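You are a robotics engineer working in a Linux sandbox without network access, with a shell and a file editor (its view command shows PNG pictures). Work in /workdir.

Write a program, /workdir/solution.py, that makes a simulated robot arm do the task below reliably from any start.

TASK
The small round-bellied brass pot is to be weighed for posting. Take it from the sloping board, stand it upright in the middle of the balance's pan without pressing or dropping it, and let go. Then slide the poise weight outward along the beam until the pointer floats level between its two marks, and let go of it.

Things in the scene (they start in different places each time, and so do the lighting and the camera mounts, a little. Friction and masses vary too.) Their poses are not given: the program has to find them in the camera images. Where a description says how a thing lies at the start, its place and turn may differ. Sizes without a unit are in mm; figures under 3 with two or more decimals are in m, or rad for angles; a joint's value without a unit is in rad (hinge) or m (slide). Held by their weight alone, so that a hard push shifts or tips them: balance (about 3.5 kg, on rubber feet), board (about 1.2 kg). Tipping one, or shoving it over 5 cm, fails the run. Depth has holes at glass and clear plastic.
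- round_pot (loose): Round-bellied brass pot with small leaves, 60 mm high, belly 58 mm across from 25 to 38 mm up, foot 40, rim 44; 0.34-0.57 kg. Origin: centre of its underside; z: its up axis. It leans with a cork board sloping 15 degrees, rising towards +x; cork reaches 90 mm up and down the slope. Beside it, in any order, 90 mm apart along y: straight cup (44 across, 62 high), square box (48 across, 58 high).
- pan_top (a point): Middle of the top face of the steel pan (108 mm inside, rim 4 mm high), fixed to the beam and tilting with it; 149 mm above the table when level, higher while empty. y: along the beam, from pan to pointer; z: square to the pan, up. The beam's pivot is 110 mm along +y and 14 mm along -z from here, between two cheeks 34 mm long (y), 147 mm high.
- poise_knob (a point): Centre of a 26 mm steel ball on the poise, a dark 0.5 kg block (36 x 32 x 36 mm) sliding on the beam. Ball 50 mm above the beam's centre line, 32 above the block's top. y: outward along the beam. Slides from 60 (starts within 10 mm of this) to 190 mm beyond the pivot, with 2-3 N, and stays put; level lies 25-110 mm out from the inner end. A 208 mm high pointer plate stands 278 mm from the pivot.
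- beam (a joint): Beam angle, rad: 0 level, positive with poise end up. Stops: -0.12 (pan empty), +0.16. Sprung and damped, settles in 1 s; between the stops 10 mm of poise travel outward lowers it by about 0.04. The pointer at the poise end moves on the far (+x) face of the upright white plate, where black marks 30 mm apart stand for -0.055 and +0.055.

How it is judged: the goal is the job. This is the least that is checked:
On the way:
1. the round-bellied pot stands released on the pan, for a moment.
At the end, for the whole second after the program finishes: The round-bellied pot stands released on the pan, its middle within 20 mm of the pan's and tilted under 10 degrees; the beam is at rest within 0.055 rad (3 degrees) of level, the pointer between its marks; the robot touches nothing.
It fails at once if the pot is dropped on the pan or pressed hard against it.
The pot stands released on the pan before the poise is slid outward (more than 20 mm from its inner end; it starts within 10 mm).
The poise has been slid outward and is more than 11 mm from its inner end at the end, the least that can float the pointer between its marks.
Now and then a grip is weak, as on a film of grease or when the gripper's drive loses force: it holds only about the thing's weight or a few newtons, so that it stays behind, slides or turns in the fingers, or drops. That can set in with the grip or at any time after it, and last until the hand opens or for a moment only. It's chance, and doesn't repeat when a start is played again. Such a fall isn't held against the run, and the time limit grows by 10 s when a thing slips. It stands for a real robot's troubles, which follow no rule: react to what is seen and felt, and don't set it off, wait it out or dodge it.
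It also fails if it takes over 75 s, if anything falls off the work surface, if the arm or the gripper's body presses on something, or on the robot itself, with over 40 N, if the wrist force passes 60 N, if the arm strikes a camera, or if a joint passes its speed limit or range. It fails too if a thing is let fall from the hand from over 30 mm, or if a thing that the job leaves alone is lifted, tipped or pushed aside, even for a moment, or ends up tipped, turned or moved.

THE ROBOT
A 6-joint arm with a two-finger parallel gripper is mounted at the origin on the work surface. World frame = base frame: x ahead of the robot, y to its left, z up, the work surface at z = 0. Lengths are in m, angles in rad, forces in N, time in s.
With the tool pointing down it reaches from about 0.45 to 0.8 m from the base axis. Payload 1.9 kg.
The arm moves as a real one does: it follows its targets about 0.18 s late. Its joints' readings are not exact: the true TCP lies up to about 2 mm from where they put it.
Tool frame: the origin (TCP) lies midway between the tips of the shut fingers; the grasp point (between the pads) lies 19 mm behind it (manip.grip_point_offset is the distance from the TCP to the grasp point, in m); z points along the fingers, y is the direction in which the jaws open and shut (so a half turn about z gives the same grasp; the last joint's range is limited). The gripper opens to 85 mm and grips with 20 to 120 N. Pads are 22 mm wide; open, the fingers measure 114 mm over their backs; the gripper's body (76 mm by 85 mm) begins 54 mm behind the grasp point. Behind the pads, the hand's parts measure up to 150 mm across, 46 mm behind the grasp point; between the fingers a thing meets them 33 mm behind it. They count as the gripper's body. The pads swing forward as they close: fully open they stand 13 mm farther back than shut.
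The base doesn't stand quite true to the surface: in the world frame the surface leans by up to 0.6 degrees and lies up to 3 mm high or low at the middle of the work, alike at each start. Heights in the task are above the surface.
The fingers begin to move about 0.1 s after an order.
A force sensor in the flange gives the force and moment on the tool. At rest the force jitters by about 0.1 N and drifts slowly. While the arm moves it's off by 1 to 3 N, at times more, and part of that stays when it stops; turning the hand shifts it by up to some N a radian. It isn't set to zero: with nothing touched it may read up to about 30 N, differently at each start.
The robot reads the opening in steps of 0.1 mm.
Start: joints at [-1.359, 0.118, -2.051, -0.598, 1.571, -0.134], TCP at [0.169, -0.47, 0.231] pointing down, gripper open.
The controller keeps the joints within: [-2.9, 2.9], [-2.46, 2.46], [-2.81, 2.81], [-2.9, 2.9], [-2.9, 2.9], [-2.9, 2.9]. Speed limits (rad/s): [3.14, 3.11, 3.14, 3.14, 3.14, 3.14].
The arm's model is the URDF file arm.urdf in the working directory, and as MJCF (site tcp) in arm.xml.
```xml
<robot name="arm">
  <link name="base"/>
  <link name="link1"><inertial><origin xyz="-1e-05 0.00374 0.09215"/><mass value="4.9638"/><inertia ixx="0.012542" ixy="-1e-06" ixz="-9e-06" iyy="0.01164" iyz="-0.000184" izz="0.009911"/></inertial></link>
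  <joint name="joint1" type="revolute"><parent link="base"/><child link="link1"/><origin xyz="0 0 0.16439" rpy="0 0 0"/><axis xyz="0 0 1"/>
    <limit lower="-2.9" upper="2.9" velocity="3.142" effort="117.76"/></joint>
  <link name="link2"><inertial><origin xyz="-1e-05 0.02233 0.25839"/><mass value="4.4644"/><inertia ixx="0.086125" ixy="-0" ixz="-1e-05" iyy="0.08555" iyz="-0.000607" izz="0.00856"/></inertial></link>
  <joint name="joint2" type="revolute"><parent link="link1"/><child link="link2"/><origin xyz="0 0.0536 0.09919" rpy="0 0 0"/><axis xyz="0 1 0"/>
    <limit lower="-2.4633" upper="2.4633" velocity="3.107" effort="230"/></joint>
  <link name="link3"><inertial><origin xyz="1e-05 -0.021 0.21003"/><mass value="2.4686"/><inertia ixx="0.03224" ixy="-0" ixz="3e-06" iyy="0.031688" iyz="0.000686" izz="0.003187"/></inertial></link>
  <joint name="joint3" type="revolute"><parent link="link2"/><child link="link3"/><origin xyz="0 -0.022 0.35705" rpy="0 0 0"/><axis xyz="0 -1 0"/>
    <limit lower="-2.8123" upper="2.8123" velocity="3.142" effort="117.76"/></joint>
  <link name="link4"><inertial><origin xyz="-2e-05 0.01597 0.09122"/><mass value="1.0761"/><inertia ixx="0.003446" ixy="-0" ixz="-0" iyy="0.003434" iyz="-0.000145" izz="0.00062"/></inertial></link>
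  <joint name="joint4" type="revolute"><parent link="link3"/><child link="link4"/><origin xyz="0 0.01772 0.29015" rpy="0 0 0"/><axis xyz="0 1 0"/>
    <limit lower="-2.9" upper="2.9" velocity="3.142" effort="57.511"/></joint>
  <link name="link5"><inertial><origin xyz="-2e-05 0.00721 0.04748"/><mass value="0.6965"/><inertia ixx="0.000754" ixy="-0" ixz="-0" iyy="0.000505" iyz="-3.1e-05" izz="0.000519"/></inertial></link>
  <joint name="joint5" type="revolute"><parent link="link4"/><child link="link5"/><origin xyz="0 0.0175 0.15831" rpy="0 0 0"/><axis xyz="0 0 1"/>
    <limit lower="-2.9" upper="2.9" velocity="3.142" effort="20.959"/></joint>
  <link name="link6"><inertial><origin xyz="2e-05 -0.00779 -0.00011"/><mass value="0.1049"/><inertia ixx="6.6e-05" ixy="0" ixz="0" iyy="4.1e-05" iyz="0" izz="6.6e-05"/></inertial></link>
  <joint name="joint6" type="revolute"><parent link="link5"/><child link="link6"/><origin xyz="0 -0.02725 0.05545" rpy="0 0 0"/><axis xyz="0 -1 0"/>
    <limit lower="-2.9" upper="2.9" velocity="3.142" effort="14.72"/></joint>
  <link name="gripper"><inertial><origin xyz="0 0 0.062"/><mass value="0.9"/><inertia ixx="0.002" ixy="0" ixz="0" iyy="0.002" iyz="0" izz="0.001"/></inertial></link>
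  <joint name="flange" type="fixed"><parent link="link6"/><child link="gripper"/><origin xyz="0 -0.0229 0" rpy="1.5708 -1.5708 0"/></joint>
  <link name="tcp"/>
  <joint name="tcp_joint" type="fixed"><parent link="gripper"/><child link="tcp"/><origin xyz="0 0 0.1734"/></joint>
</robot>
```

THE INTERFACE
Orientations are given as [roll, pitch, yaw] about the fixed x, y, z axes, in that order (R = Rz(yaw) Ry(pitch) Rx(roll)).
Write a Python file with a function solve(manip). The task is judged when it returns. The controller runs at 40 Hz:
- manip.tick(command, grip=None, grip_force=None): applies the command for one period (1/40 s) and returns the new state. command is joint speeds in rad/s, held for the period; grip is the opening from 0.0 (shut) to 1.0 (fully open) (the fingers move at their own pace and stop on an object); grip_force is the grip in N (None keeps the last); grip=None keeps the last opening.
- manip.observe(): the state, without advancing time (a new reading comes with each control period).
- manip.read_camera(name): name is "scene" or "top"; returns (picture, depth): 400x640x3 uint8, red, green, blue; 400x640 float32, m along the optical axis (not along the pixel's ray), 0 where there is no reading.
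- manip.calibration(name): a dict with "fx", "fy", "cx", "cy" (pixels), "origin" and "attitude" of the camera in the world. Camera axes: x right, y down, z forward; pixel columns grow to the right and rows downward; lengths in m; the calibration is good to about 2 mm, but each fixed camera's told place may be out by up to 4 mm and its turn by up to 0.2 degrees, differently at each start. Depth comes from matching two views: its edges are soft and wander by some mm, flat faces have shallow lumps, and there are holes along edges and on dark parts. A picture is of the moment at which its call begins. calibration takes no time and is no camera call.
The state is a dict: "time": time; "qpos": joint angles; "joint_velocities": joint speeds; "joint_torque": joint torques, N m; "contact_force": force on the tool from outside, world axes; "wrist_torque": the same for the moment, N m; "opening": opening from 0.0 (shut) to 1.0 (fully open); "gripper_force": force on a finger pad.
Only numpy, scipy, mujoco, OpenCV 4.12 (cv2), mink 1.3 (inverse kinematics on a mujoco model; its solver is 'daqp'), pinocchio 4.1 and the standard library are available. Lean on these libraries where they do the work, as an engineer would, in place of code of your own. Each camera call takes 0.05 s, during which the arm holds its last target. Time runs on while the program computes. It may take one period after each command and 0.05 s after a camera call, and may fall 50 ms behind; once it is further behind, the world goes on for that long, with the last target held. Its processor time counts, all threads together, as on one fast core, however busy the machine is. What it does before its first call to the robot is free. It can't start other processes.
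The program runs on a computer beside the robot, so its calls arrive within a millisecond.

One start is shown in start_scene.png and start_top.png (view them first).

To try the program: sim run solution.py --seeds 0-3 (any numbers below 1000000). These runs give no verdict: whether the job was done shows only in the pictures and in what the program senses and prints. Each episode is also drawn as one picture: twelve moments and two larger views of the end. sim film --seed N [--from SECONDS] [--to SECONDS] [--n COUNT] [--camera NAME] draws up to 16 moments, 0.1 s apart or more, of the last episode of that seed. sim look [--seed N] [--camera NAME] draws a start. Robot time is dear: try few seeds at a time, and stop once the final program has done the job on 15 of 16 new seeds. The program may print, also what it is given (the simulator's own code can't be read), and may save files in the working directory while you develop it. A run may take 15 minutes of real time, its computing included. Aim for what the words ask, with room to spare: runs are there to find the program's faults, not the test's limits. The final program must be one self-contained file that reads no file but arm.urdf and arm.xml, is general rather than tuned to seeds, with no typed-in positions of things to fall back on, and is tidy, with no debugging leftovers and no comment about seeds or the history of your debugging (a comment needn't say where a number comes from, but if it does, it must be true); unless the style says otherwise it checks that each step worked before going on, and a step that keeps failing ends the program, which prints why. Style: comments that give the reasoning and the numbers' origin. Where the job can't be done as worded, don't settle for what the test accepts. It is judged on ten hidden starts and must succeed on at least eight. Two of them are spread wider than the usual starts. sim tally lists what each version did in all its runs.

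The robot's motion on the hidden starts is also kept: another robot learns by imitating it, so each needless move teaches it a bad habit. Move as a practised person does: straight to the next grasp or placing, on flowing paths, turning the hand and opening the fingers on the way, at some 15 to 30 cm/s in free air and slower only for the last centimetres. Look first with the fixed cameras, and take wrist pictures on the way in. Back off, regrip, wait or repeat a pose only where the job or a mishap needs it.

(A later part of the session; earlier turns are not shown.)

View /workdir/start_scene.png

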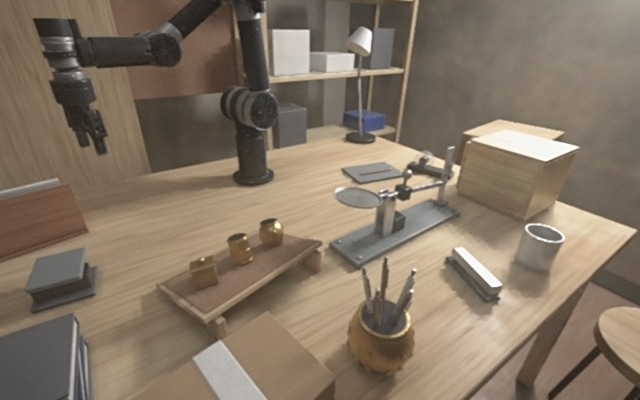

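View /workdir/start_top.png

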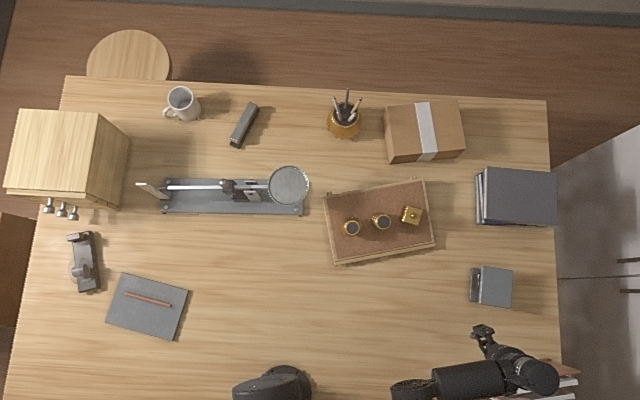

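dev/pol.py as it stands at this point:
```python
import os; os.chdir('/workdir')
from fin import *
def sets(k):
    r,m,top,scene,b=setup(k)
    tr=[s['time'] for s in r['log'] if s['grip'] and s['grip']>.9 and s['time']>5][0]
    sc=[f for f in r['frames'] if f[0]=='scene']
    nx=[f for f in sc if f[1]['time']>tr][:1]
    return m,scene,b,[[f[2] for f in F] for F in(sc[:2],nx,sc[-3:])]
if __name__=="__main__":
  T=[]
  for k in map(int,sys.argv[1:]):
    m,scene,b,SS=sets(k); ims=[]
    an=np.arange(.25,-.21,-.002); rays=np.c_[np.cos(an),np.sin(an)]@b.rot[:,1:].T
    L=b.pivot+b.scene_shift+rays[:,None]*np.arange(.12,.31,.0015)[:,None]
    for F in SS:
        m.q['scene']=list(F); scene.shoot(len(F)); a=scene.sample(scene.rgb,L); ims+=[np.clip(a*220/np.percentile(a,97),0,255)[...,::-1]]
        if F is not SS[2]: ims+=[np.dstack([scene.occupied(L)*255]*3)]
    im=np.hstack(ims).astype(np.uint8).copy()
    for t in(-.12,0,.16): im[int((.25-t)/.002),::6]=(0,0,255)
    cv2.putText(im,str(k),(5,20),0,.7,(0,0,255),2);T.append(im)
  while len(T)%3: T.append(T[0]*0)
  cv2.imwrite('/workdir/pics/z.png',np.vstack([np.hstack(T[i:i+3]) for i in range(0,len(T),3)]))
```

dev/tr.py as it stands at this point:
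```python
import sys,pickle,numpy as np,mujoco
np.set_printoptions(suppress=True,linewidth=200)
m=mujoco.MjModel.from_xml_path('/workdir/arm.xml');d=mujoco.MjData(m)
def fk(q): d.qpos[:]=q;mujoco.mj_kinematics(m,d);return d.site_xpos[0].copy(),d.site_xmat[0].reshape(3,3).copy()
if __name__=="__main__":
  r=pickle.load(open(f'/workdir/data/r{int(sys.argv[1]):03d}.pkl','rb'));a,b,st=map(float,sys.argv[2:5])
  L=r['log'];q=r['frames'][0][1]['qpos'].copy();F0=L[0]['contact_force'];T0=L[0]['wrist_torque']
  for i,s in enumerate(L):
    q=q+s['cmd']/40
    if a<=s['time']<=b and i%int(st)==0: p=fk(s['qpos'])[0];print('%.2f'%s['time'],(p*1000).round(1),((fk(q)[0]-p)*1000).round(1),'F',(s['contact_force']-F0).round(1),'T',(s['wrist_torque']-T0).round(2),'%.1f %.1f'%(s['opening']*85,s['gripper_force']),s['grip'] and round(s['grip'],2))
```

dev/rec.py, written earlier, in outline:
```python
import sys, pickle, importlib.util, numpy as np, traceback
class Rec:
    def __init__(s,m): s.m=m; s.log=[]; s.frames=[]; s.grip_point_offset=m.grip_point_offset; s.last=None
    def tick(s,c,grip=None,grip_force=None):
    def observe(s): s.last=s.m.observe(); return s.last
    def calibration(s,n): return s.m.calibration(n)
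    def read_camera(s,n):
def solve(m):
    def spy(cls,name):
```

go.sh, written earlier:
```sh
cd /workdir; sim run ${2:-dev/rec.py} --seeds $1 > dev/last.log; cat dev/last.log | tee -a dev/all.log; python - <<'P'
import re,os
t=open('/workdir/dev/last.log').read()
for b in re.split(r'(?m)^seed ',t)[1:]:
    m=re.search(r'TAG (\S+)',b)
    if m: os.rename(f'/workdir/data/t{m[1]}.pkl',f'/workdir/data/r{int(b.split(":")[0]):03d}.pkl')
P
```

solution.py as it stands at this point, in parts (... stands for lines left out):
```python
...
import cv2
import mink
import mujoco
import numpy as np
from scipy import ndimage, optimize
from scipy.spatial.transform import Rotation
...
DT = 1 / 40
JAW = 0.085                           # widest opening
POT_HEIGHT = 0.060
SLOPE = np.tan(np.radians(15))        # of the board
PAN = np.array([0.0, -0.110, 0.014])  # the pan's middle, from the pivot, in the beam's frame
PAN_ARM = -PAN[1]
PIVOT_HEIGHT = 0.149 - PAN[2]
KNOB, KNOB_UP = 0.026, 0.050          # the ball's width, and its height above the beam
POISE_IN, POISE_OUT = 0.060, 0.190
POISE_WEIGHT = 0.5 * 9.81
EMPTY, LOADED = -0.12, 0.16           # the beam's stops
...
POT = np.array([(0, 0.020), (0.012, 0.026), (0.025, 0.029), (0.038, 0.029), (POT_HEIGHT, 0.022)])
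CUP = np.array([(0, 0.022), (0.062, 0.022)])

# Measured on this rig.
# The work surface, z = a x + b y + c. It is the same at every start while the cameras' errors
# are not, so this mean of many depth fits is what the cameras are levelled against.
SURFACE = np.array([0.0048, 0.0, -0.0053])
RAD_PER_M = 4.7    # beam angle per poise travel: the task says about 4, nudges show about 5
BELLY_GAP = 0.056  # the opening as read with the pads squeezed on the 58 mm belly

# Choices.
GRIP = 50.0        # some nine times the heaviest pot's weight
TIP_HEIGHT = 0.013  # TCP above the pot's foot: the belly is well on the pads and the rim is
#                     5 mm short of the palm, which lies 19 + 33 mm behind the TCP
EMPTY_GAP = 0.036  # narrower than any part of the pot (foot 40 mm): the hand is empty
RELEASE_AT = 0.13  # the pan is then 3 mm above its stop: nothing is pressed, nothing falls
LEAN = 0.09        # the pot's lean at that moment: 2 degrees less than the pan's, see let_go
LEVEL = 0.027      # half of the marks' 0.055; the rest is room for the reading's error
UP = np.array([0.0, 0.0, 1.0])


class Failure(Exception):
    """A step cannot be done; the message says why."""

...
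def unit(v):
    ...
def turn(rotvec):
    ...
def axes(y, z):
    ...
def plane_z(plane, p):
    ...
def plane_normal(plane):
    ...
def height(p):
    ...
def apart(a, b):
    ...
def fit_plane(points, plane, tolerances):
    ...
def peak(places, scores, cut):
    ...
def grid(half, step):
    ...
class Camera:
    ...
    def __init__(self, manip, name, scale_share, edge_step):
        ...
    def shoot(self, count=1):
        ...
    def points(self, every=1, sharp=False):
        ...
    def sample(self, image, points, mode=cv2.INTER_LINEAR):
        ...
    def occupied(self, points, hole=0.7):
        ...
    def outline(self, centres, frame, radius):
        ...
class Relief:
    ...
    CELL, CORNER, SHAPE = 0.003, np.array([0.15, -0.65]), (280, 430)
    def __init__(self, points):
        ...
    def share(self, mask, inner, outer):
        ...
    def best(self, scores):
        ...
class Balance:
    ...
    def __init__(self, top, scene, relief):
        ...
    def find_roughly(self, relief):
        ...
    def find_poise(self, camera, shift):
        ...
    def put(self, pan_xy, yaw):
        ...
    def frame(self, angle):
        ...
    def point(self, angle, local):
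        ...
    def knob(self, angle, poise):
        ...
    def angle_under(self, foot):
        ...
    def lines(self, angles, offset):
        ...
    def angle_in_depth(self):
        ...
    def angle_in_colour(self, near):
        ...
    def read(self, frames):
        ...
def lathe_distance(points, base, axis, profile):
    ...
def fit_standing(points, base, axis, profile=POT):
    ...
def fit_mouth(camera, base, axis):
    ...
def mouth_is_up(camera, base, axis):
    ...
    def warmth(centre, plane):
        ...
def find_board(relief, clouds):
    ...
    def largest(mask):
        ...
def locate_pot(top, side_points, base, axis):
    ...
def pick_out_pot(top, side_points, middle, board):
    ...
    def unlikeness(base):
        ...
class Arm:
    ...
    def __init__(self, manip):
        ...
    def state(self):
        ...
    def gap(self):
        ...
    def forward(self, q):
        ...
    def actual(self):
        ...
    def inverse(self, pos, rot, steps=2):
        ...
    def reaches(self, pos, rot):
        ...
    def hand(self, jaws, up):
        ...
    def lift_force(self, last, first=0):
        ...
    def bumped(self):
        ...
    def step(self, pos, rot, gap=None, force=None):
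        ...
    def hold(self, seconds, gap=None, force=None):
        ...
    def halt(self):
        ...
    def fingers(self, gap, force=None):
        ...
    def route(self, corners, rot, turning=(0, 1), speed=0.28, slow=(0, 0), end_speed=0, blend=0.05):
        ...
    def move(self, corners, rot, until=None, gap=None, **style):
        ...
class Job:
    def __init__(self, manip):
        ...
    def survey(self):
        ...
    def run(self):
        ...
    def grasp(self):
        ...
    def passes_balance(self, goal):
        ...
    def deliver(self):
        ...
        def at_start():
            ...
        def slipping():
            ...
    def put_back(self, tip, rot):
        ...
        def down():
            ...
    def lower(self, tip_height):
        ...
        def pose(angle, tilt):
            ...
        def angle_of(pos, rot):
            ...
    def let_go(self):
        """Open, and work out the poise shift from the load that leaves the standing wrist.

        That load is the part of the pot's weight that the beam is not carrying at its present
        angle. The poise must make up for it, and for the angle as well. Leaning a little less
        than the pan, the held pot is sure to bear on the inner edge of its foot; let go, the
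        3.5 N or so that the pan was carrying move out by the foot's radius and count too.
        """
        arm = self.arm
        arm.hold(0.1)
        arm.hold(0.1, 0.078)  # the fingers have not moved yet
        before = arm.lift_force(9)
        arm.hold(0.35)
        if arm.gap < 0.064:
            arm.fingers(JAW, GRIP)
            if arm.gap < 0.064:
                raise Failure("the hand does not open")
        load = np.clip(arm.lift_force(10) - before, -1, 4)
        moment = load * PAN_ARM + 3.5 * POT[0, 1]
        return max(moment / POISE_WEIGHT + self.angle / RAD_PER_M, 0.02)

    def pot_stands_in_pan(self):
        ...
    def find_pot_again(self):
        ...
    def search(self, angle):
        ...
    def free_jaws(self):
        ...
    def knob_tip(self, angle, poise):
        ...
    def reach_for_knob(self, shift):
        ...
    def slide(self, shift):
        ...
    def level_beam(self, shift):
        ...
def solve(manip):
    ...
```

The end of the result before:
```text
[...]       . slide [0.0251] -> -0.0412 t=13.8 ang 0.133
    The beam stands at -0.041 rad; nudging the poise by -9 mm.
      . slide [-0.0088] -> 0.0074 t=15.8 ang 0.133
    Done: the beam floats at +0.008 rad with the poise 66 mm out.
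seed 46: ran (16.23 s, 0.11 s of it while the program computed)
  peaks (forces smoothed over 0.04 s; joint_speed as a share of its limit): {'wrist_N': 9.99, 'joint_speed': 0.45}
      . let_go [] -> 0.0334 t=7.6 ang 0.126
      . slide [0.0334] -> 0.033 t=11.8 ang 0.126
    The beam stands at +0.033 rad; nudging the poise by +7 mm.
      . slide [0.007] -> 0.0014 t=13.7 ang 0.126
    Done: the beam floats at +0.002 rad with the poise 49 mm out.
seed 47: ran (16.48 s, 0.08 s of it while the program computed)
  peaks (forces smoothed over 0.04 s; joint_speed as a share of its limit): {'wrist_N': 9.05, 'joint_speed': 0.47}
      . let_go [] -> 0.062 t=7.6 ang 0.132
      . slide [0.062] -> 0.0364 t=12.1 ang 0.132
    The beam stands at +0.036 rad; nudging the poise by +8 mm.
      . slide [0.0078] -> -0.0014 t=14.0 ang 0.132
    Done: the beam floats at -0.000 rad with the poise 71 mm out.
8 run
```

```bash
cd /workdir/dev; cat > reg.py <<'E'
from pol import *; from tr import fk
np.set_printoptions(suppress=True,linewidth=200)
X=[]
for k in map(int,sys.argv[1:]):
    r,m,top,scene,b=setup(k);L=r['log'];s0=b.poise
    F=np.array([s['contact_force'] for s in L])@b.rot;T=np.array([s['wrist_torque'] for s in L])@b.rot
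    i=[j for j,s in enumerate(L) if s['grip'] and s['grip']>.9 and s['time']>5][0]
    sc=[f for f in r['frames'] if f[0]=='scene']
    m.q['scene']=[f[2] for f in sc if f[1]['time']<L[i]['time']][-2:]; th=b.read(2)
    dF=F[i-5:i+4].mean(0)-F[i+8:i+21].mean(0);dT=T[i-5:i+4].mean(0)-T[i+8:i+21].mean(0)
    p,R=fk(L[i]['qpos']); fl=(p-.1734*R[:,2]-b.pivot)@b.rot
    js=[j for j,s in enumerate(L) if s['grip'] and abs(s['grip']-.588)<.01 and not (L[j-1]['grip'] and abs(L[j-1]['grip']-.588)<.01)]
    j=js[0]; s1=((fk(L[j+2]['qpos'])[0]-b.pivot)@b.rot)[1]-.0015
    b.poise=s1; n=3 if k>=30 else 2; m.q['scene']=[f[2] for f in sc if f[1]['time']>L[j]['time']][:n]; t1=b.read(n)
    # ball position felt at contact onset
    j0=[j for j,s in enumerate(L) if s['grip'] and abs(s['grip']-.341)<.01][0]; Tb=T[j0:j0+4,0].mean()
    jc=[a for a in range(j0+4,j) if abs(T[a,0]-Tb)>.12][0]; felt=((fk(L[jc]['qpos'])[0]-b.pivot)@b.rot)[1]-(L[jc]['opening']*.085-.026)/2*np.sign(Tb-T[jc,0])
    need=s1+t1/5-s0; M=dT[0]+fl[1]*dF[2]-fl[2]*dF[1]
    X.append([k,need*1e3,th,-dF[2],dF[1],dT[0],M,fl[1]*1e3,s0*1e3,(felt+.008-s0)*1e3,T[j-6:j,0].mean()-T[j+10:j+25,0].mean()]);print(np.round(X[-1],3))
X=np.array(X); y=X[:,1]-X[:,2]*200
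for sel in(X[:,0]>=40,X[:,0]>=0):
  for cols in([3],[6],[3,4],[3,5],[3,4,5],[3,8],[3,9],[3,4,5,9]):
    A=np.c_[X[sel][:,cols],np.ones(sel.sum())];c=np.linalg.lstsq(A,y[sel],rcond=None)[0];print(cols,c.round(2),np.sqrt(((y[sel]-A@c)**2).sum()/(sel.sum()-len(c))).round(1))
E
python reg.py $(seq 0 9) $(seq 30 37) $(seq 40 47)
```

```text
[   0.      86.334    0.123    2.12    -0.874   -0.21     0.248 -134.96    61.135    1.098   -0.347]
[   1.      59.129    0.123    1.215   -0.672   -0.179    0.113 -135.225   61.186   -0.727   -0.34 ]
[   2.      79.049    0.127    2.406   -0.78    -0.259    0.215 -135.286   62.742    0.698   -0.35 ]
[   3.      70.428    0.101    2.028   -0.431   -0.222    0.135 -135.229   67.683    1.045   -0.352]
[   4.      56.527    0.131    0.924   -0.766   -0.209    0.062 -135.299   67.264    1.337   -0.36 ]
[   5.      44.163    0.103    1.034   -0.644   -0.218    0.045 -135.301   61.691    1.153   -0.348]
[   6.      82.382    0.108    2.749   -0.533   -0.237    0.237 -135.174   60.714   -2.203   -0.346]
[   7.      85.058    0.097    2.678   -0.505   -0.234    0.225 -135.207   61.867    0.664   -0.345]
[   8.      38.483    0.114    0.695   -0.477   -0.206   -0.021 -135.276   62.467    1.838   -0.347]
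[   9.      43.164    0.111    0.749   -0.831   -0.211    0.048 -135.285   67.477    1.288   -0.341]
[  30.      48.118    0.112    0.991   -0.634   -0.194    0.059 -135.372   61.183   -1.834   -0.322]
[  31.      50.429    0.111    1.216   -0.836   -0.209    0.114 -135.341   64.28     1.282   -0.323]
[  32.      72.826    0.128    1.555   -0.916   -0.239    0.144 -135.41    61.241   -3.426   -0.331]
[  33.      59.794    0.11     1.443   -0.585   -0.214    0.092 -135.294   68.157    1.292   -0.34 ]
[  34.      58.011    0.127    0.636   -1.242   -0.212    0.105 -135.299   61.504    1.263   -0.346]
[  35.      39.947    0.128   -0.113   -1.136   -0.165    0.031 -135.325   61.451    1.567   -0.373]
[  36.      51.707    0.106    1.014   -0.722   -0.208    0.066 -135.303   63.332    1.449   -0.346]
[  37.      64.894    0.122    0.6     -1.259   -0.15     0.164 -135.367   64.563    1.444   -0.356]
[  40.      74.995    0.132    0.788   -0.887   -0.104    0.163 -127.827   62.772    0.152   -0.351]
[  41.      83.598    0.129    1.37    -1.1     -0.116    0.267 -127.876   64.307    1.219   -0.342]
[  42.      47.683    0.12     0.119   -1.133   -0.095    0.133 -127.922   62.793    1.381   -0.324]
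[  43.      52.827    0.133   -0.101   -0.57    -0.078    0.016 -127.914   65.584   -0.553   -0.335]
[  44.      60.371    0.14     0.188   -0.793   -0.038    0.137 -127.868   65.748    1.23    -0.338]
[  45.      71.69     0.133    0.203   -0.67    -0.081    0.071 -127.876   61.341   -1.357   -0.352]
[  46.      39.562    0.126   -0.335   -0.507    0.006    0.058 -127.83    68.45     1.409   -0.343]
[  47.      68.836    0.132    0.811   -0.463   -0.044    0.147 -127.877   60.956   -0.909   -0.337]
[3] [23.43 27.41] 6.6
[6] [134.34  19.68] 11.0
[3, 4] [24.3   4.32 30.39] 7.2
[3, 5] [ 20.69 -62.96  24.13] 6.8
[3, 4, 5] [  20.76   16.39 -137.29   31.55] 6.6
[3, 8] [ 20.84  -1.14 101.41] 6.6
[3, 9] [23.07 -3.54 28.69] 5.5
[3, 4, 5, 9] [ 21.2  -19.57  53.76  -6.25  18.98] 6.3
[3] [14.08 22.5 ] 9.7
[6] [176.68  16.21] 7.3
[3, 4] [14.8  -9.68 14.32] 9.6
[3, 5] [ 21.73 123.87  35.17] 7.4
[3, 4, 5] [ 24.58 -18.52 147.67  21.95] 6.1
[3, 8] [13.67 -0.58 59.71] 9.8
[3, 9] [13.42 -1.76 23.99] 9.6
[3, 4, 5, 9] [ 23.8  -19.86 142.27  -1.46  21.49] 5.9
```

```bash
cd /workdir; python - <<'E'
s=open('solution.py').read()
def rep(a,b):
    global s
    assert s.count(a)==1,a
    s=s.replace(a,b)
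rep('''RAD_PER_M = 4.7    # beam angle per poise travel: the task says about 4, nudges show about 5
''','''RAD_PER_M = 5.2    # beam angle per poise travel: the task says about 4, nudges show 4.5 to 6
EDGE_SHIFT = 0.027  # poise travel needed beyond what the wrist's load accounts for, see let_go
''')
rep('''        than the pan, the held pot is sure to bear on the inner edge of its foot; let go, the
        3.5 N or so that the pan was carrying move out by the foot's radius and count too.
''','''        than the pan, the held pot is sure to bear on the inner edge of its foot; once it is let
        go, the 4 N or so that the pan was carrying move 20 mm outward, which explains most of
        EDGE_SHIFT. The sensor's noise leaves the result uncertain by about 5 mm.
''')
rep('''        moment = load * PAN_ARM + 3.5 * POT[0, 1]
        return max(moment / POISE_WEIGHT + self.angle / RAD_PER_M, 0.02)''','''        return max(load * PAN_ARM / POISE_WEIGHT + self.angle / RAD_PER_M + EDGE_SHIFT, 0.02)''')
rep("LEVEL = 0.027      # half of","LEVEL = 0.03       # about half of")
open('solution.py','w').write(s)
E
cat > dev/fault.py <<'E'
import sys,os; sys.path.insert(0,'/workdir/dev')
import rec, numpy as np
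from tr import fk
MODE=open('/workdir/dev/mode').read().strip()
class F(rec.Rec):
    t0=None; t1=None; done=False; p0=None
    def tick(s,c,grip=None,grip_force=None):
        st=s.last; p=fk(st["qpos"])[0]
        if s.t0 is None and st["gripper_force"]>30: s.t0=st["time"]; s.p0=p; s.zmax=0
        if s.t0 and not s.done:
            s.zmax=max(s.zmax,p[2])
            go={"behind":st["time"]>s.t0+.1,"early":p[2]>s.p0[2]+.002,"pan":s.zmax>.22 and p[2]<.2,"panlow":s.zmax>.22 and p[2]<.175}[MODE]
            if go and s.t1 is None: s.t1=st["time"]; print("fault",MODE,round(s.t1,2))
            if s.t1:
                dur={"behind":.42,"early":.15,"pan":.1,"panlow":.1}[MODE]
                if st["time"]<s.t1+dur: grip=.70
                else: grip=0.; s.done=True
        return super().tick(c,grip,grip_force)
rec.Rec=F
solve=rec.solve
E
i=50; for m in behind early pan panlow; do echo $m > dev/mode; bash dev/go.sh $i-$((i+1)) dev/fault.py | grep -v -e TAG -e printed; i=$((i+2)); done
```

```text
seed 50: ran (17.89 s, 0.07 s of it while the program computed)
  peaks (forces smoothed over 0.04 s; joint_speed as a share of its limit): {'wrist_N': 26.8, 'joint_speed': 0.45}
    fault behind 2.99
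    The pot slips.
      . find_pot_again [] -> None t=5.1 ang 0
      . let_go [] -> 0.0526 t=11.0 ang 0.132
      . slide [0.0526] -> 0.0046 t=15.4 ang 0.132
    Done: the beam floats at +0.003 rad with the poise 58 mm out.
seed 51: ran (19.07 s, 0.07 s of it while the program computed)
  peaks (forces smoothed over 0.04 s; joint_speed as a share of its limit): {'wrist_N': 37.81, 'joint_speed': 0.61}
    fault behind 3.1
    The pot slips.
      . find_pot_again [] -> None t=5.2 ang 0
      . let_go [] -> 0.0347 t=10.5 ang 0.133
      . slide [0.0347] -> 0.0336 t=14.7 ang 0.133
    The beam stands at +0.034 rad; nudging the poise by +6 mm.
      . slide [0.0065] -> 0.0009 t=16.6 ang 0.133
    Done: the beam floats at +0.001 rad with the poise 42 mm out.
seed 50 drawn, picture: /workdir/pics/film_60_50.png
seed 51 drawn, picture: /workdir/pics/film_60_51.png
2 run
seed 52: ran (23.27 s, 0.07 s of it while the program computed)
  peaks (forces smoothed over 0.04 s; joint_speed as a share of its limit): {'wrist_N': 12.7, 'joint_speed': 0.45}
    fault early 3.19
    The pot slips.
      . find_pot_again [] -> None t=7.5 ang 0
      . let_go [] -> 0.0529 t=14.3 ang 0.128
      . slide [0.0529] -> -0.0424 t=18.8 ang 0.128
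    The beam stands at -0.042 rad; nudging the poise by -8 mm.
      . slide [-0.0081] -> -0.0117 t=20.8 ang 0.128
    Done: the beam floats at -0.012 rad with the poise 51 mm out.
seed 53: ran (21.55 s, 0.1 s of it while the program computed)
  peaks (forces smoothed over 0.04 s; joint_speed as a share of its limit): {'wrist_N': 21.71, 'joint_speed': 0.64}
    fault early 3.1
    The pot slips.
      . find_pot_again [] -> None t=7.3 ang 0
      . let_go [] -> 0.0642 t=14.6 ang 0.124
      . slide [0.0642] -> 0.0062 t=19.1 ang 0.124
    Done: the beam floats at +0.007 rad with the poise 66 mm out.
seed 52 drawn, picture: /workdir/pics/film_62_52.png
seed 53 drawn, picture: /workdir/pics/film_62_53.png
2 run
seed 54: ran (15.4 s)
  peaks (forces smoothed over 0.04 s; joint_speed as a share of its limit): {'wrist_N': 8.32, 'joint_speed': 0.49}
    fault pan 5.5
      . let_go [] -> 0.0333 t=6.8 ang 0.149
      . slide [0.0333] -> 0.0431 t=10.9 ang 0.149
    The beam stands at +0.043 rad; nudging the poise by +8 mm.
      . slide [0.0083] -> 0.0003 t=12.9 ang 0.149
    Done: the beam floats at +0.000 rad with the poise 44 mm out.
seed 55: ran (23.32 s)
  peaks (forces smoothed over 0.04 s; joint_speed as a share of its limit): {'wrist_N': 9.2, 'joint_speed': 0.47}
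    fault pan 5.42
      . let_go [] -> 0.0355 t=6.7 ang 0.146
    The pot does not seem to stand in the middle of the pan.
      . find_pot_again [] -> 0.065 t=12.6 ang 0.146
      . slide [0.065] -> -0.108 t=18.7 ang 0.146
    The beam stands at -0.108 rad; nudging the poise by -21 mm.
      . slide [-0.0208] -> -0.0082 t=20.8 ang 0.146
    Done: the beam floats at -0.008 rad with the poise 45 mm out.
seed 54 drawn, picture: /workdir/pics/film_64_54.png
seed 55 drawn, picture: /workdir/pics/film_64_55.png
2 run
seed 56: ran (16.17 s, 0.07 s of it while the program computed)
  peaks (forces smoothed over 0.04 s; joint_speed as a share of its limit): {'wrist_N': 5.79, 'joint_speed': 0.47}
    fault panlow 5.92
      . let_go [] -> 0.0335 t=7.3 ang 0.151
      . slide [0.0335] -> 0.1368 t=11.5 ang 0.151
    The beam stands at +0.137 rad; nudging the poise by +26 mm.
      . slide [0.0263] -> 0.0096 t=13.7 ang 0.151
    Done: the beam floats at +0.010 rad with the poise 66 mm out.
seed 57: ran (16.34 s, 0.07 s of it while the program computed)
  peaks (forces smoothed over 0.04 s; joint_speed as a share of its limit): {'wrist_N': 12.51, 'joint_speed': 0.45}
    fault panlow 5.72
      . let_go [] -> 0.0368 t=7.4 ang 0.167
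      . slide [0.0368] -> 0.1644 t=11.6 ang 0.167
    The beam stands at +0.164 rad; nudging the poise by +32 mm.
      . slide [0.0316] -> -0.005 t=13.8 ang 0.167
    Done: the beam floats at -0.005 rad with the poise 74 mm out.
seed 56 drawn, picture: /workdir/pics/film_66_56.png
seed 57 drawn, picture: /workdir/pics/film_66_57.png
2 run
```

```bash
cd /workdir/dev; python tr.py 51 2.9 5.3 2; echo; python tr.py 53 3.0 4.6 2; cat > chk.py <<'E'
from pol import *
for k in map(int,sys.argv[1:]):
    r,m,top,scene,b=setup(k);L=r['log']
    j=[j for j,s in enumerate(L) if s['grip'] and abs(s['grip']-.647)<.01]; j=[a for a in j if L[a+1]['grip']!=L[a]['grip']][0]
    m.q['scene']=[[f[2] for f in r['frames'] if f[0]=='scene' and f[1]['time']>=L[j]['time']][0]]
    a=b.read(1); ax=b.frame(a)[:,2]; mid=b.point(a,S.PAN)+b.scene_shift; base,mf=S.fit_standing(scene.points(sharp=True),mid,ax)
    fr=S.axes(scene.origin-base,ax); w=lambda c,p:(lambda x:np.median(x[...,0]-x[...,2]))(scene.sample(scene.rgb,c+S.grid(.008,.002)@fr[:,p].T))
    print(k,round(a,3),round(mf*1e3,1),((base-mid)@b.rot*1e3).round(1),round(w(base+.06*ax,[0,1])/w(base+fr@[0,.029,.03],[0,2]),2))
E
python chk.py $(seq 30 37) $(seq 40 47) $(seq 50 57)
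```

View /workdir/pics/film_64_55.png

```text
2.90 [ 458.4 -186.2   60.1] [ 0.3 -0.4 -2. ] F [-0.3  0.4  0.7] T [-0.04  0.4   0.22] 66.0 0.0 None
2.95 [ 458.8 -186.5   60.1] [-0.1 -0.2 -1.9] F [-0.5  0.1  0.5] T [-0.06  0.4   0.22] 58.8 0.0 None
3.00 [ 459.1 -186.9   60.5] [-0.4  0.2 -2.3] F [-5.7  2.4  4.5] T [0.3  1.16 0.3 ] 55.9 51.7 None
3.05 [ 459.2 -186.9   60.4] [-0.6  0.2 -1.8] F [-6.6  2.4 10.9] T [0.33 1.13 0.3 ] 55.9 52.9 None
3.10 [ 459.2 -186.9   60.4] [-1.   0.2 -0.3] F [-7.7  2.9 10.6] T [0.39 1.37 0.32] 55.9 52.9 None
3.15 [ 459.2 -186.9   60.4] [-1.9  0.3  3. ] F [-7.8  3.  10.6] T [0.4  1.35 0.32] 55.9 52.9 0.7
3.20 [ 459.2 -186.9   60.6] [-3.4  0.3  7.8] F [-0.4  0.8 -2.7] T [-0.03  0.58  0.22] 55.8 53.5 0.7
3.25 [ 459.3 -187.    61.7] [-4.3  0.4  9.8] F [ 0.2  0.6 -0.5] T [-0.05  0.37  0.24] 59.3 0.0 0.7
3.30 [ 459.  -186.7   64.2] [-3.9  0.1  7.2] F [ 0.4  0.3 -0.3] T [-0.03  0.39  0.25] 59.5 0.0 0.7
3.35 [ 458.4 -186.4   67.4] [-2.9 -0.2  2.5] F [-0.1  0.4  0.1] T [-0.03  0.37  0.23] 59.5 0.0 0.7
3.40 [ 458.  -186.1   70. ] [-2.1 -0.5 -1.8] F [-0.5  0.2 -1.4] T [-0.02  0.54  0.22] 59.5 0.5 0.7
3.45 [ 457.8 -186.    71.1] [-1.4 -0.7 -4.5] F [-1.1 -0.2 -1.3] T [-0.02  0.55  0.22] 59.5 0.5 0.7
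3.50 [ 457.7 -185.9   71. ] [-0.9 -0.7 -6.2] F [-1.  -0.3 -0. ] T [-0.06  0.52  0.24] 59.5 0.6 0.7
3.55 [ 457.4 -185.7   70.1] [-0.1 -0.9 -6.9] F [-0.   0.2  0. ] T [-0.01  0.37  0.26] 59.5 0.0 0.0
3.60 [ 456.8 -185.3   68. ] [ 1.  -1.4 -6.5] F [-0.7  0.   0.1] T [-0.04  0.38  0.23] 59.5 0.0 None
3.65 [ 456.5 -185.1   66. ] [ 1.7 -1.6 -6.2] F [-1.3  1.8  3.8] T [0.12 0.64 0.27] 57.2 1.2 None
3.70 [ 457.6 -185.9   66.1] [ 0.8 -0.8 -3.6] F [-9.4  6.5 26. ] T [1.13 1.13 0.4 ] 55.8 47.6 None
3.75 [ 458.7 -186.5   66. ] [-0.2 -0.2  0.1] F [-12.2   9.4  39.2] T [1.53 1.1  0.45] 55.8 49.1 None
3.80 [ 459.2 -186.9   66.1] [-0.7  0.2 -0. ] F [-9.2  7.5 26.4] T [1.3  1.   0.45] 55.8 47.7 None
3.85 [ 459.1 -186.8   66.1] [-0.7  0.1 -0.1] F [-4.6  6.3 22.6] T [0.99 0.13 0.4 ] 55.8 48.1 None
3.90 [ 459.  -186.8   66.2] [-0.6  0.1 -0.2] F [-0.5  3.  13.8] T [ 0.44 -0.28  0.36] 55.7 50.1 1.0
3.95 [ 458.9 -186.7   66.2] [-0.4  0.  -0.2] F [0.2 1.1 9.8] T [ 0.03 -0.19  0.25] 55.7 50.9 1.0
4.00 [ 458.5 -186.5   65.8] [-0.1 -0.2  0.3] F [-0.8  0.6 -0.7] T [-0.01  0.42  0.23] 58.0 0.0 1.0
4.05 [ 458.1 -186.2   65. ] [ 0.3 -0.4  1.1] F [-0.1  0.4  0.3] T [-0.05  0.37  0.22] 65.0 0.0 1.0
4.10 [ 458.  -186.1   64.8] [ 0.5 -0.5  1.3] F [-0.4  1.  -0.2] T [-0.04  0.38  0.24] 72.0 0.0 None
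4.15 [ 458.  -186.2   64.9] [ 0.5 -0.5  1.2] F [-0.5  0.7  0.1] T [-0.07  0.37  0.22] 78.6 0.0 None
4.20 [ 458.  -186.2   65.1] [ 0.4 -0.5  0.9] F [-0.1  0.4  0.6] T [-0.06  0.36  0.22] 84.4 0.0 None
4.25 [ 458.1 -186.2   65.4] [ 0.4 -0.5  0.7] F [-0.5  0.5  0.5] T [-0.06  0.37  0.22] 85.0 0.0 None
4.30 [ 458.1 -186.3   65.6] [ 0.3 -0.4  0.7] F [-0.3  0.3  0.4] T [-0.05  0.37  0.23] 85.0 0.0 None
4.35 [ 458.2 -186.3   65.8] [-0.2 -0.4  2.1] F [-0.   0.6  0.2] T [-0.06  0.37  0.24] 85.0 0.0 None
4.40 [ 458.2 -186.3   66.1] [-1.2 -0.3  5.1] F [-0.3  0.7 -0.2] T [-0.05  0.38  0.23] 85.0 0.0 None
4.45 [ 458.3 -186.4   66.9] [-2.6 -0.2  9.2] F [-0.4  0.5 -0.1] T [-0.05  0.39  0.22] 85.0 0.0 None
4.50 [ 458.6 -186.7   69. ] [-4.7  0.1 13.7] F [-0.1  0.2 -0.4] T [-0.04  0.37  0.24] 85.0 0.0 None
4.55 [ 458.5 -187.1   72.3] [-6.8  0.6 18.5] F [-0.2 -0.1 -0.5] T [-0.04  0.35  0.23] 85.0 0.0 None
4.60 [ 457.4 -187.3   76.9] [-8.4  0.8 23.8] F [-0.6  0.1 -1.5] T [-0.01  0.37  0.24] 85.0 0.0 None
4.65 [ 455.7 -187.4   82.7] [-9.8  0.9 29.4] F [-0.3  0.8 -0.8] T [-0.03  0.39  0.25] 85.0 0.0 None
4.70 [ 453.5 -187.4   90. ] [-10.5   1.   32.7] F [-0.3  0.4 -0.8] T [-0.01  0.37  0.25] 85.0 0.0 None
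4.75 [ 451.1 -187.6   98.9] [-10.6   1.2  32.8] F [-0.5 -0.3 -1.1] T [0.   0.38 0.23] 85.0 0.0 None
4.80 [ 448.7 -187.9  108.9] [-10.2   1.5  30.2] F [ 0.1  0.9 -0.4] T [-0.02  0.39  0.23] 85.0 0.0 None
4.85 [ 446.4 -188.2  119. ] [-9.4  1.9 25.8] F [-1.2  0.6 -0.1] T [-0.02  0.38  0.24] 85.0 0.0 None
4.90 [ 444.3 -188.4  128.4] [-8.4  2.2 20.5] F [-0.2 -0.2 -0.2] T [0.   0.37 0.24] 85.0 0.0 None
4.95 [ 442.4 -188.5  136.6] [-7.2  2.3 14.8] F [-0.7  0.5 -0.4] T [-0.02  0.37  0.23] 85.0 0.0 None
5.00 [ 440.8 -188.5  143.2] [-5.9  2.2  9. ] F [ 0.1  0.5 -0.6] T [-0.02  0.38  0.24] 85.0 0.0 None
5.05 [ 439.5 -188.4  148.2] [-4.6  2.2  4.1] F [0.6 0.2 0.1] T [-0.02  0.38  0.25] 85.0 0.0 None
5.10 [ 438.6 -188.4  151.5] [-3.6  2.1  0.7] F [0.5 0.6 0.3] T [-0.02  0.39  0.23] 85.0 0.0 None
5.15 [ 437.9 -188.1  153.1] [-2.9  1.9 -0.9] F [-0.5  0.2  0.4] T [-0.02  0.36  0.24] 85.0 0.0 None
5.20 [ 437.2 -187.7  153.4] [-2.2  1.4 -1.2] F [-0.3 -0.2  0.4] T [-0.02  0.4   0.24] 85.0 0.0 None

3.02 [ 400.2 -219.1   60. ] [-4.   0.  10.6] F [ 1.2  0.5 -5.4] T [-0.14  0.59  0.18] 55.8 53.7 None
3.08 [ 399.8 -218.7   61.2] [-5.7 -0.4 17. ] F [ 0.8  0.6 -6. ] T [-0.15  0.6   0.17] 55.8 53.8 None
3.12 [ 399.1 -218.2   64.4] [-7.5 -1.1 23. ] F [ 0.8  0.6 -5.7] T [-0.08  0.56  0.17] 55.8 53.8 0.7
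3.17 [ 397.9 -217.9   69.6] [-8.1 -0.7 29. ] F [ 1.6  0.5 -5.7] T [-0.11  0.6   0.17] 55.8 53.8 0.7
3.23 [ 396.2 -217.8   76.3] [-6.6  1.6 35.1] F [ 0.5  0.6 -2.6] T [-0.1   0.43  0.17] 58.3 0.0 0.7
3.27 [ 394.7 -217.6   85. ] [-5.1  1.4 26.4] F [ 0.3  0.6 -1. ] T [-0.09  0.38  0.17] 59.5 0.0 0.0
3.33 [ 394.1 -217.4   95. ] [-5.2  0.7 16.2] F [ 0.7  0.8 -0.5] T [-0.08  0.41  0.16] 59.5 0.0 None
3.38 [ 394.  -217.5  103.6] [-6.6 -0.6  7.1] F [ 0.2 -0.7 -1.8] T [-0.22  0.41  0.16] 57.0 0.0 None
3.42 [ 393.6 -217.6  109.1] [-6.5 -1.1 -0.3] F [0.2 0.7 0.3] T [-0.11  0.48  0.16] 50.1 0.3 None
3.48 [ 392.7 -218.   111.5] [-5.2 -1.1 -6.5] F [ 0.  0. -0.] T [-0.13  0.51  0.17] 42.6 0.3 None
3.52 [ 391.5 -218.4  111.4] [-3.3 -0.8 -9.7] F [-0.1 -0.4  0.7] T [-0.15  0.55  0.16] 35.1 0.4 None
3.58 [ 390.2 -218.6  109.4] [-2.1 -0.7  2. ] F [-4.2  0.2 10.8] T [-0.14  1.01  0.19] 27.7 6.9 None
3.62 [ 389.8 -219.4  108.8] [-1.7  0.2  2.6] F [-7.4 -0.4 25.4] T [-0.29  0.93  0.15] 20.2 13.8 None
3.67 [ 389.5 -219.8  109.2] [-1.4  0.5  2.2] F [-2.4 -0.4 13.1] T [-0.24  0.49  0.14] 12.7 7.6 None
3.73 [ 389.1 -219.3  109.4] [-1.   0.   1.9] F [-1.4  0.7 12.7] T [-0.05  0.23  0.16] 5.8 43.6 None
3.77 [ 388.8 -218.8  109.7] [-0.7 -0.5  1.6] F [0.7 0.2 3.7] T [-0.11  0.17  0.15] 5.3 42.9 1.0
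3.83 [ 388.5 -218.5  109.9] [-0.4 -0.7  1.4] F [1.6 0.1 1.5] T [-0.13  0.17  0.16] 5.3 42.9 1.0
3.88 [ 388.3 -218.3  110. ] [-0.2 -0.9  1.4] F [0.6 0.5 2.6] T [-0.07  0.51  0.18] 11.1 3.9 1.0
3.92 [ 388.2 -218.3  110. ] [-0.  -1.   1.3] F [0.8 0.7 0.2] T [-0.1   0.48  0.17] 18.5 2.7 1.0
3.98 [ 388.  -218.3  110. ] [ 0.2 -1.   1.3] F [ 0.8  0.6 -1.1] T [-0.12  0.46  0.18] 26.0 0.3 None
4.03 [ 387.8 -218.4  110.2] [ 0.3 -0.8  1.2] F [ 0.8  0.2 -0.8] T [-0.13  0.49  0.18] 33.4 0.3 None
4.08 [ 387.8 -218.6  110.4] [ 0.3 -0.7  1. ] F [ 0.6  0.7 -1.2] T [-0.11  0.52  0.17] 40.9 0.3 None
4.12 [ 387.7 -218.7  110.6] [ 0.4 -0.5  0.8] F [ 1.   0.2 -1. ] T [-0.11  0.51  0.18] 48.2 0.4 None
4.17 [ 387.7 -218.8  110.8] [ 0.4 -0.4  0.6] F [ 1.8  0.4 -0.4] T [-0.11  0.37  0.17] 55.6 0.0 None
4.22 [ 387.9 -218.8  111. ] [ 0.2 -0.4  0.3] F [ 1.1  0.4 -0.6] T [-0.1   0.37  0.17] 62.9 0.0 None
4.28 [ 387.9 -218.9  111.2] [ 0.2 -0.4  0.2] F [ 1.3  0.5 -0.4] T [-0.11  0.38  0.17] 69.9 0.0 None
4.33 [ 388.  -219.   111.3] [ 0.2 -0.3  0. ] F [ 1.3  0.4 -0.4] T [-0.12  0.38  0.17] 76.6 0.0 None
4.38 [ 388.1 -219.2  111.5] [ 0.  -0.1 -0.1] F [ 1.5  0.6 -0.4] T [-0.1   0.39  0.18] 83.1 0.0 None
4.42 [ 388.2 -219.3  111.6] [-0.1  0.  -0.2] F [ 1.   0.4 -0.6] T [-0.11  0.39  0.17] 85.0 0.0 None
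4.47 [ 388.2 -219.3  111.6] [-0.1  0.1 -0. ] F [ 1.1  0.5 -0.5] T [-0.12  0.38  0.17] 85.0 0.0 None
4.53 [ 388.2 -219.4  111.6] [-0.6  0.1  1.6] F [ 0.9  0.6 -0.6] T [-0.1   0.39  0.16] 85.0 0.0 None
4.58 [ 388.1 -219.4  111.7] [-1.4  0.   4.7] F [ 1.3  0.4 -0.9] T [-0.1   0.37  0.19] 85.0 0.0 None
30 0.163 1.6 [-4.9 -4.5 -0.7] 0.05
31 0.165 1.1 [-2.2 -4.9 -0.8] 0.29
32 0.16 1.5 [-3.5 -2.5 -0.4] 0.11
33 0.162 1.6 [-5.   0.3  0. ] 0.37
34 0.154 2.2 [-3.1 -2.1 -0.3] 0.44
35 0.155 1.3 [-4.9  0.5  0.1] 0.23
36 0.164 1.5 [-5.4 -3.6 -0.6] 0.11
37 0.146 1.4 [ -0.3 -11.5  -1.7] -0.01
40 0.153 1.4 [ -3.  -10.   -1.5] 0.26
41 0.168 1.5 [-6.8 -1.9 -0.3] 0.43
42 0.149 1.4 [-1.1 -3.5 -0.5] 0.01
43 0.156 1.4 [-5.7 -4.2 -0.7] 0.31
44 0.169 1.5 [-1.7 -6.4 -1.1] 0.09
45 0.15 1.3 [-3.4 -9.4 -1.4] 0.13
46 0.153 1.5 [-2.4 -1.8 -0.3] 0.33
47 0.151 1.3 [-2.8 -3.  -0.5] 0.14
50 0.158 1.4 [-4.  -2.7 -0.4] 0.25
51 0.156 1.3 [-5.7 -2.4 -0.4] 0.21
52 0.17 1.2 [-3.7 -3.6 -0.6] 0.2
53 0.159 1.8 [-5.4 -2.5 -0.4] 0.13
54 0.153 1.6 [-3.3  3.7  0.6] 0.17
55 0.155 1.6 [-9.8 10.8  1.7] 0.41
56 0.151 1.6 [-3.8 -5.2 -0.8] 0.15
57 0.167 1.9 [-5.6 -1.8 -0.3] 0.39
```

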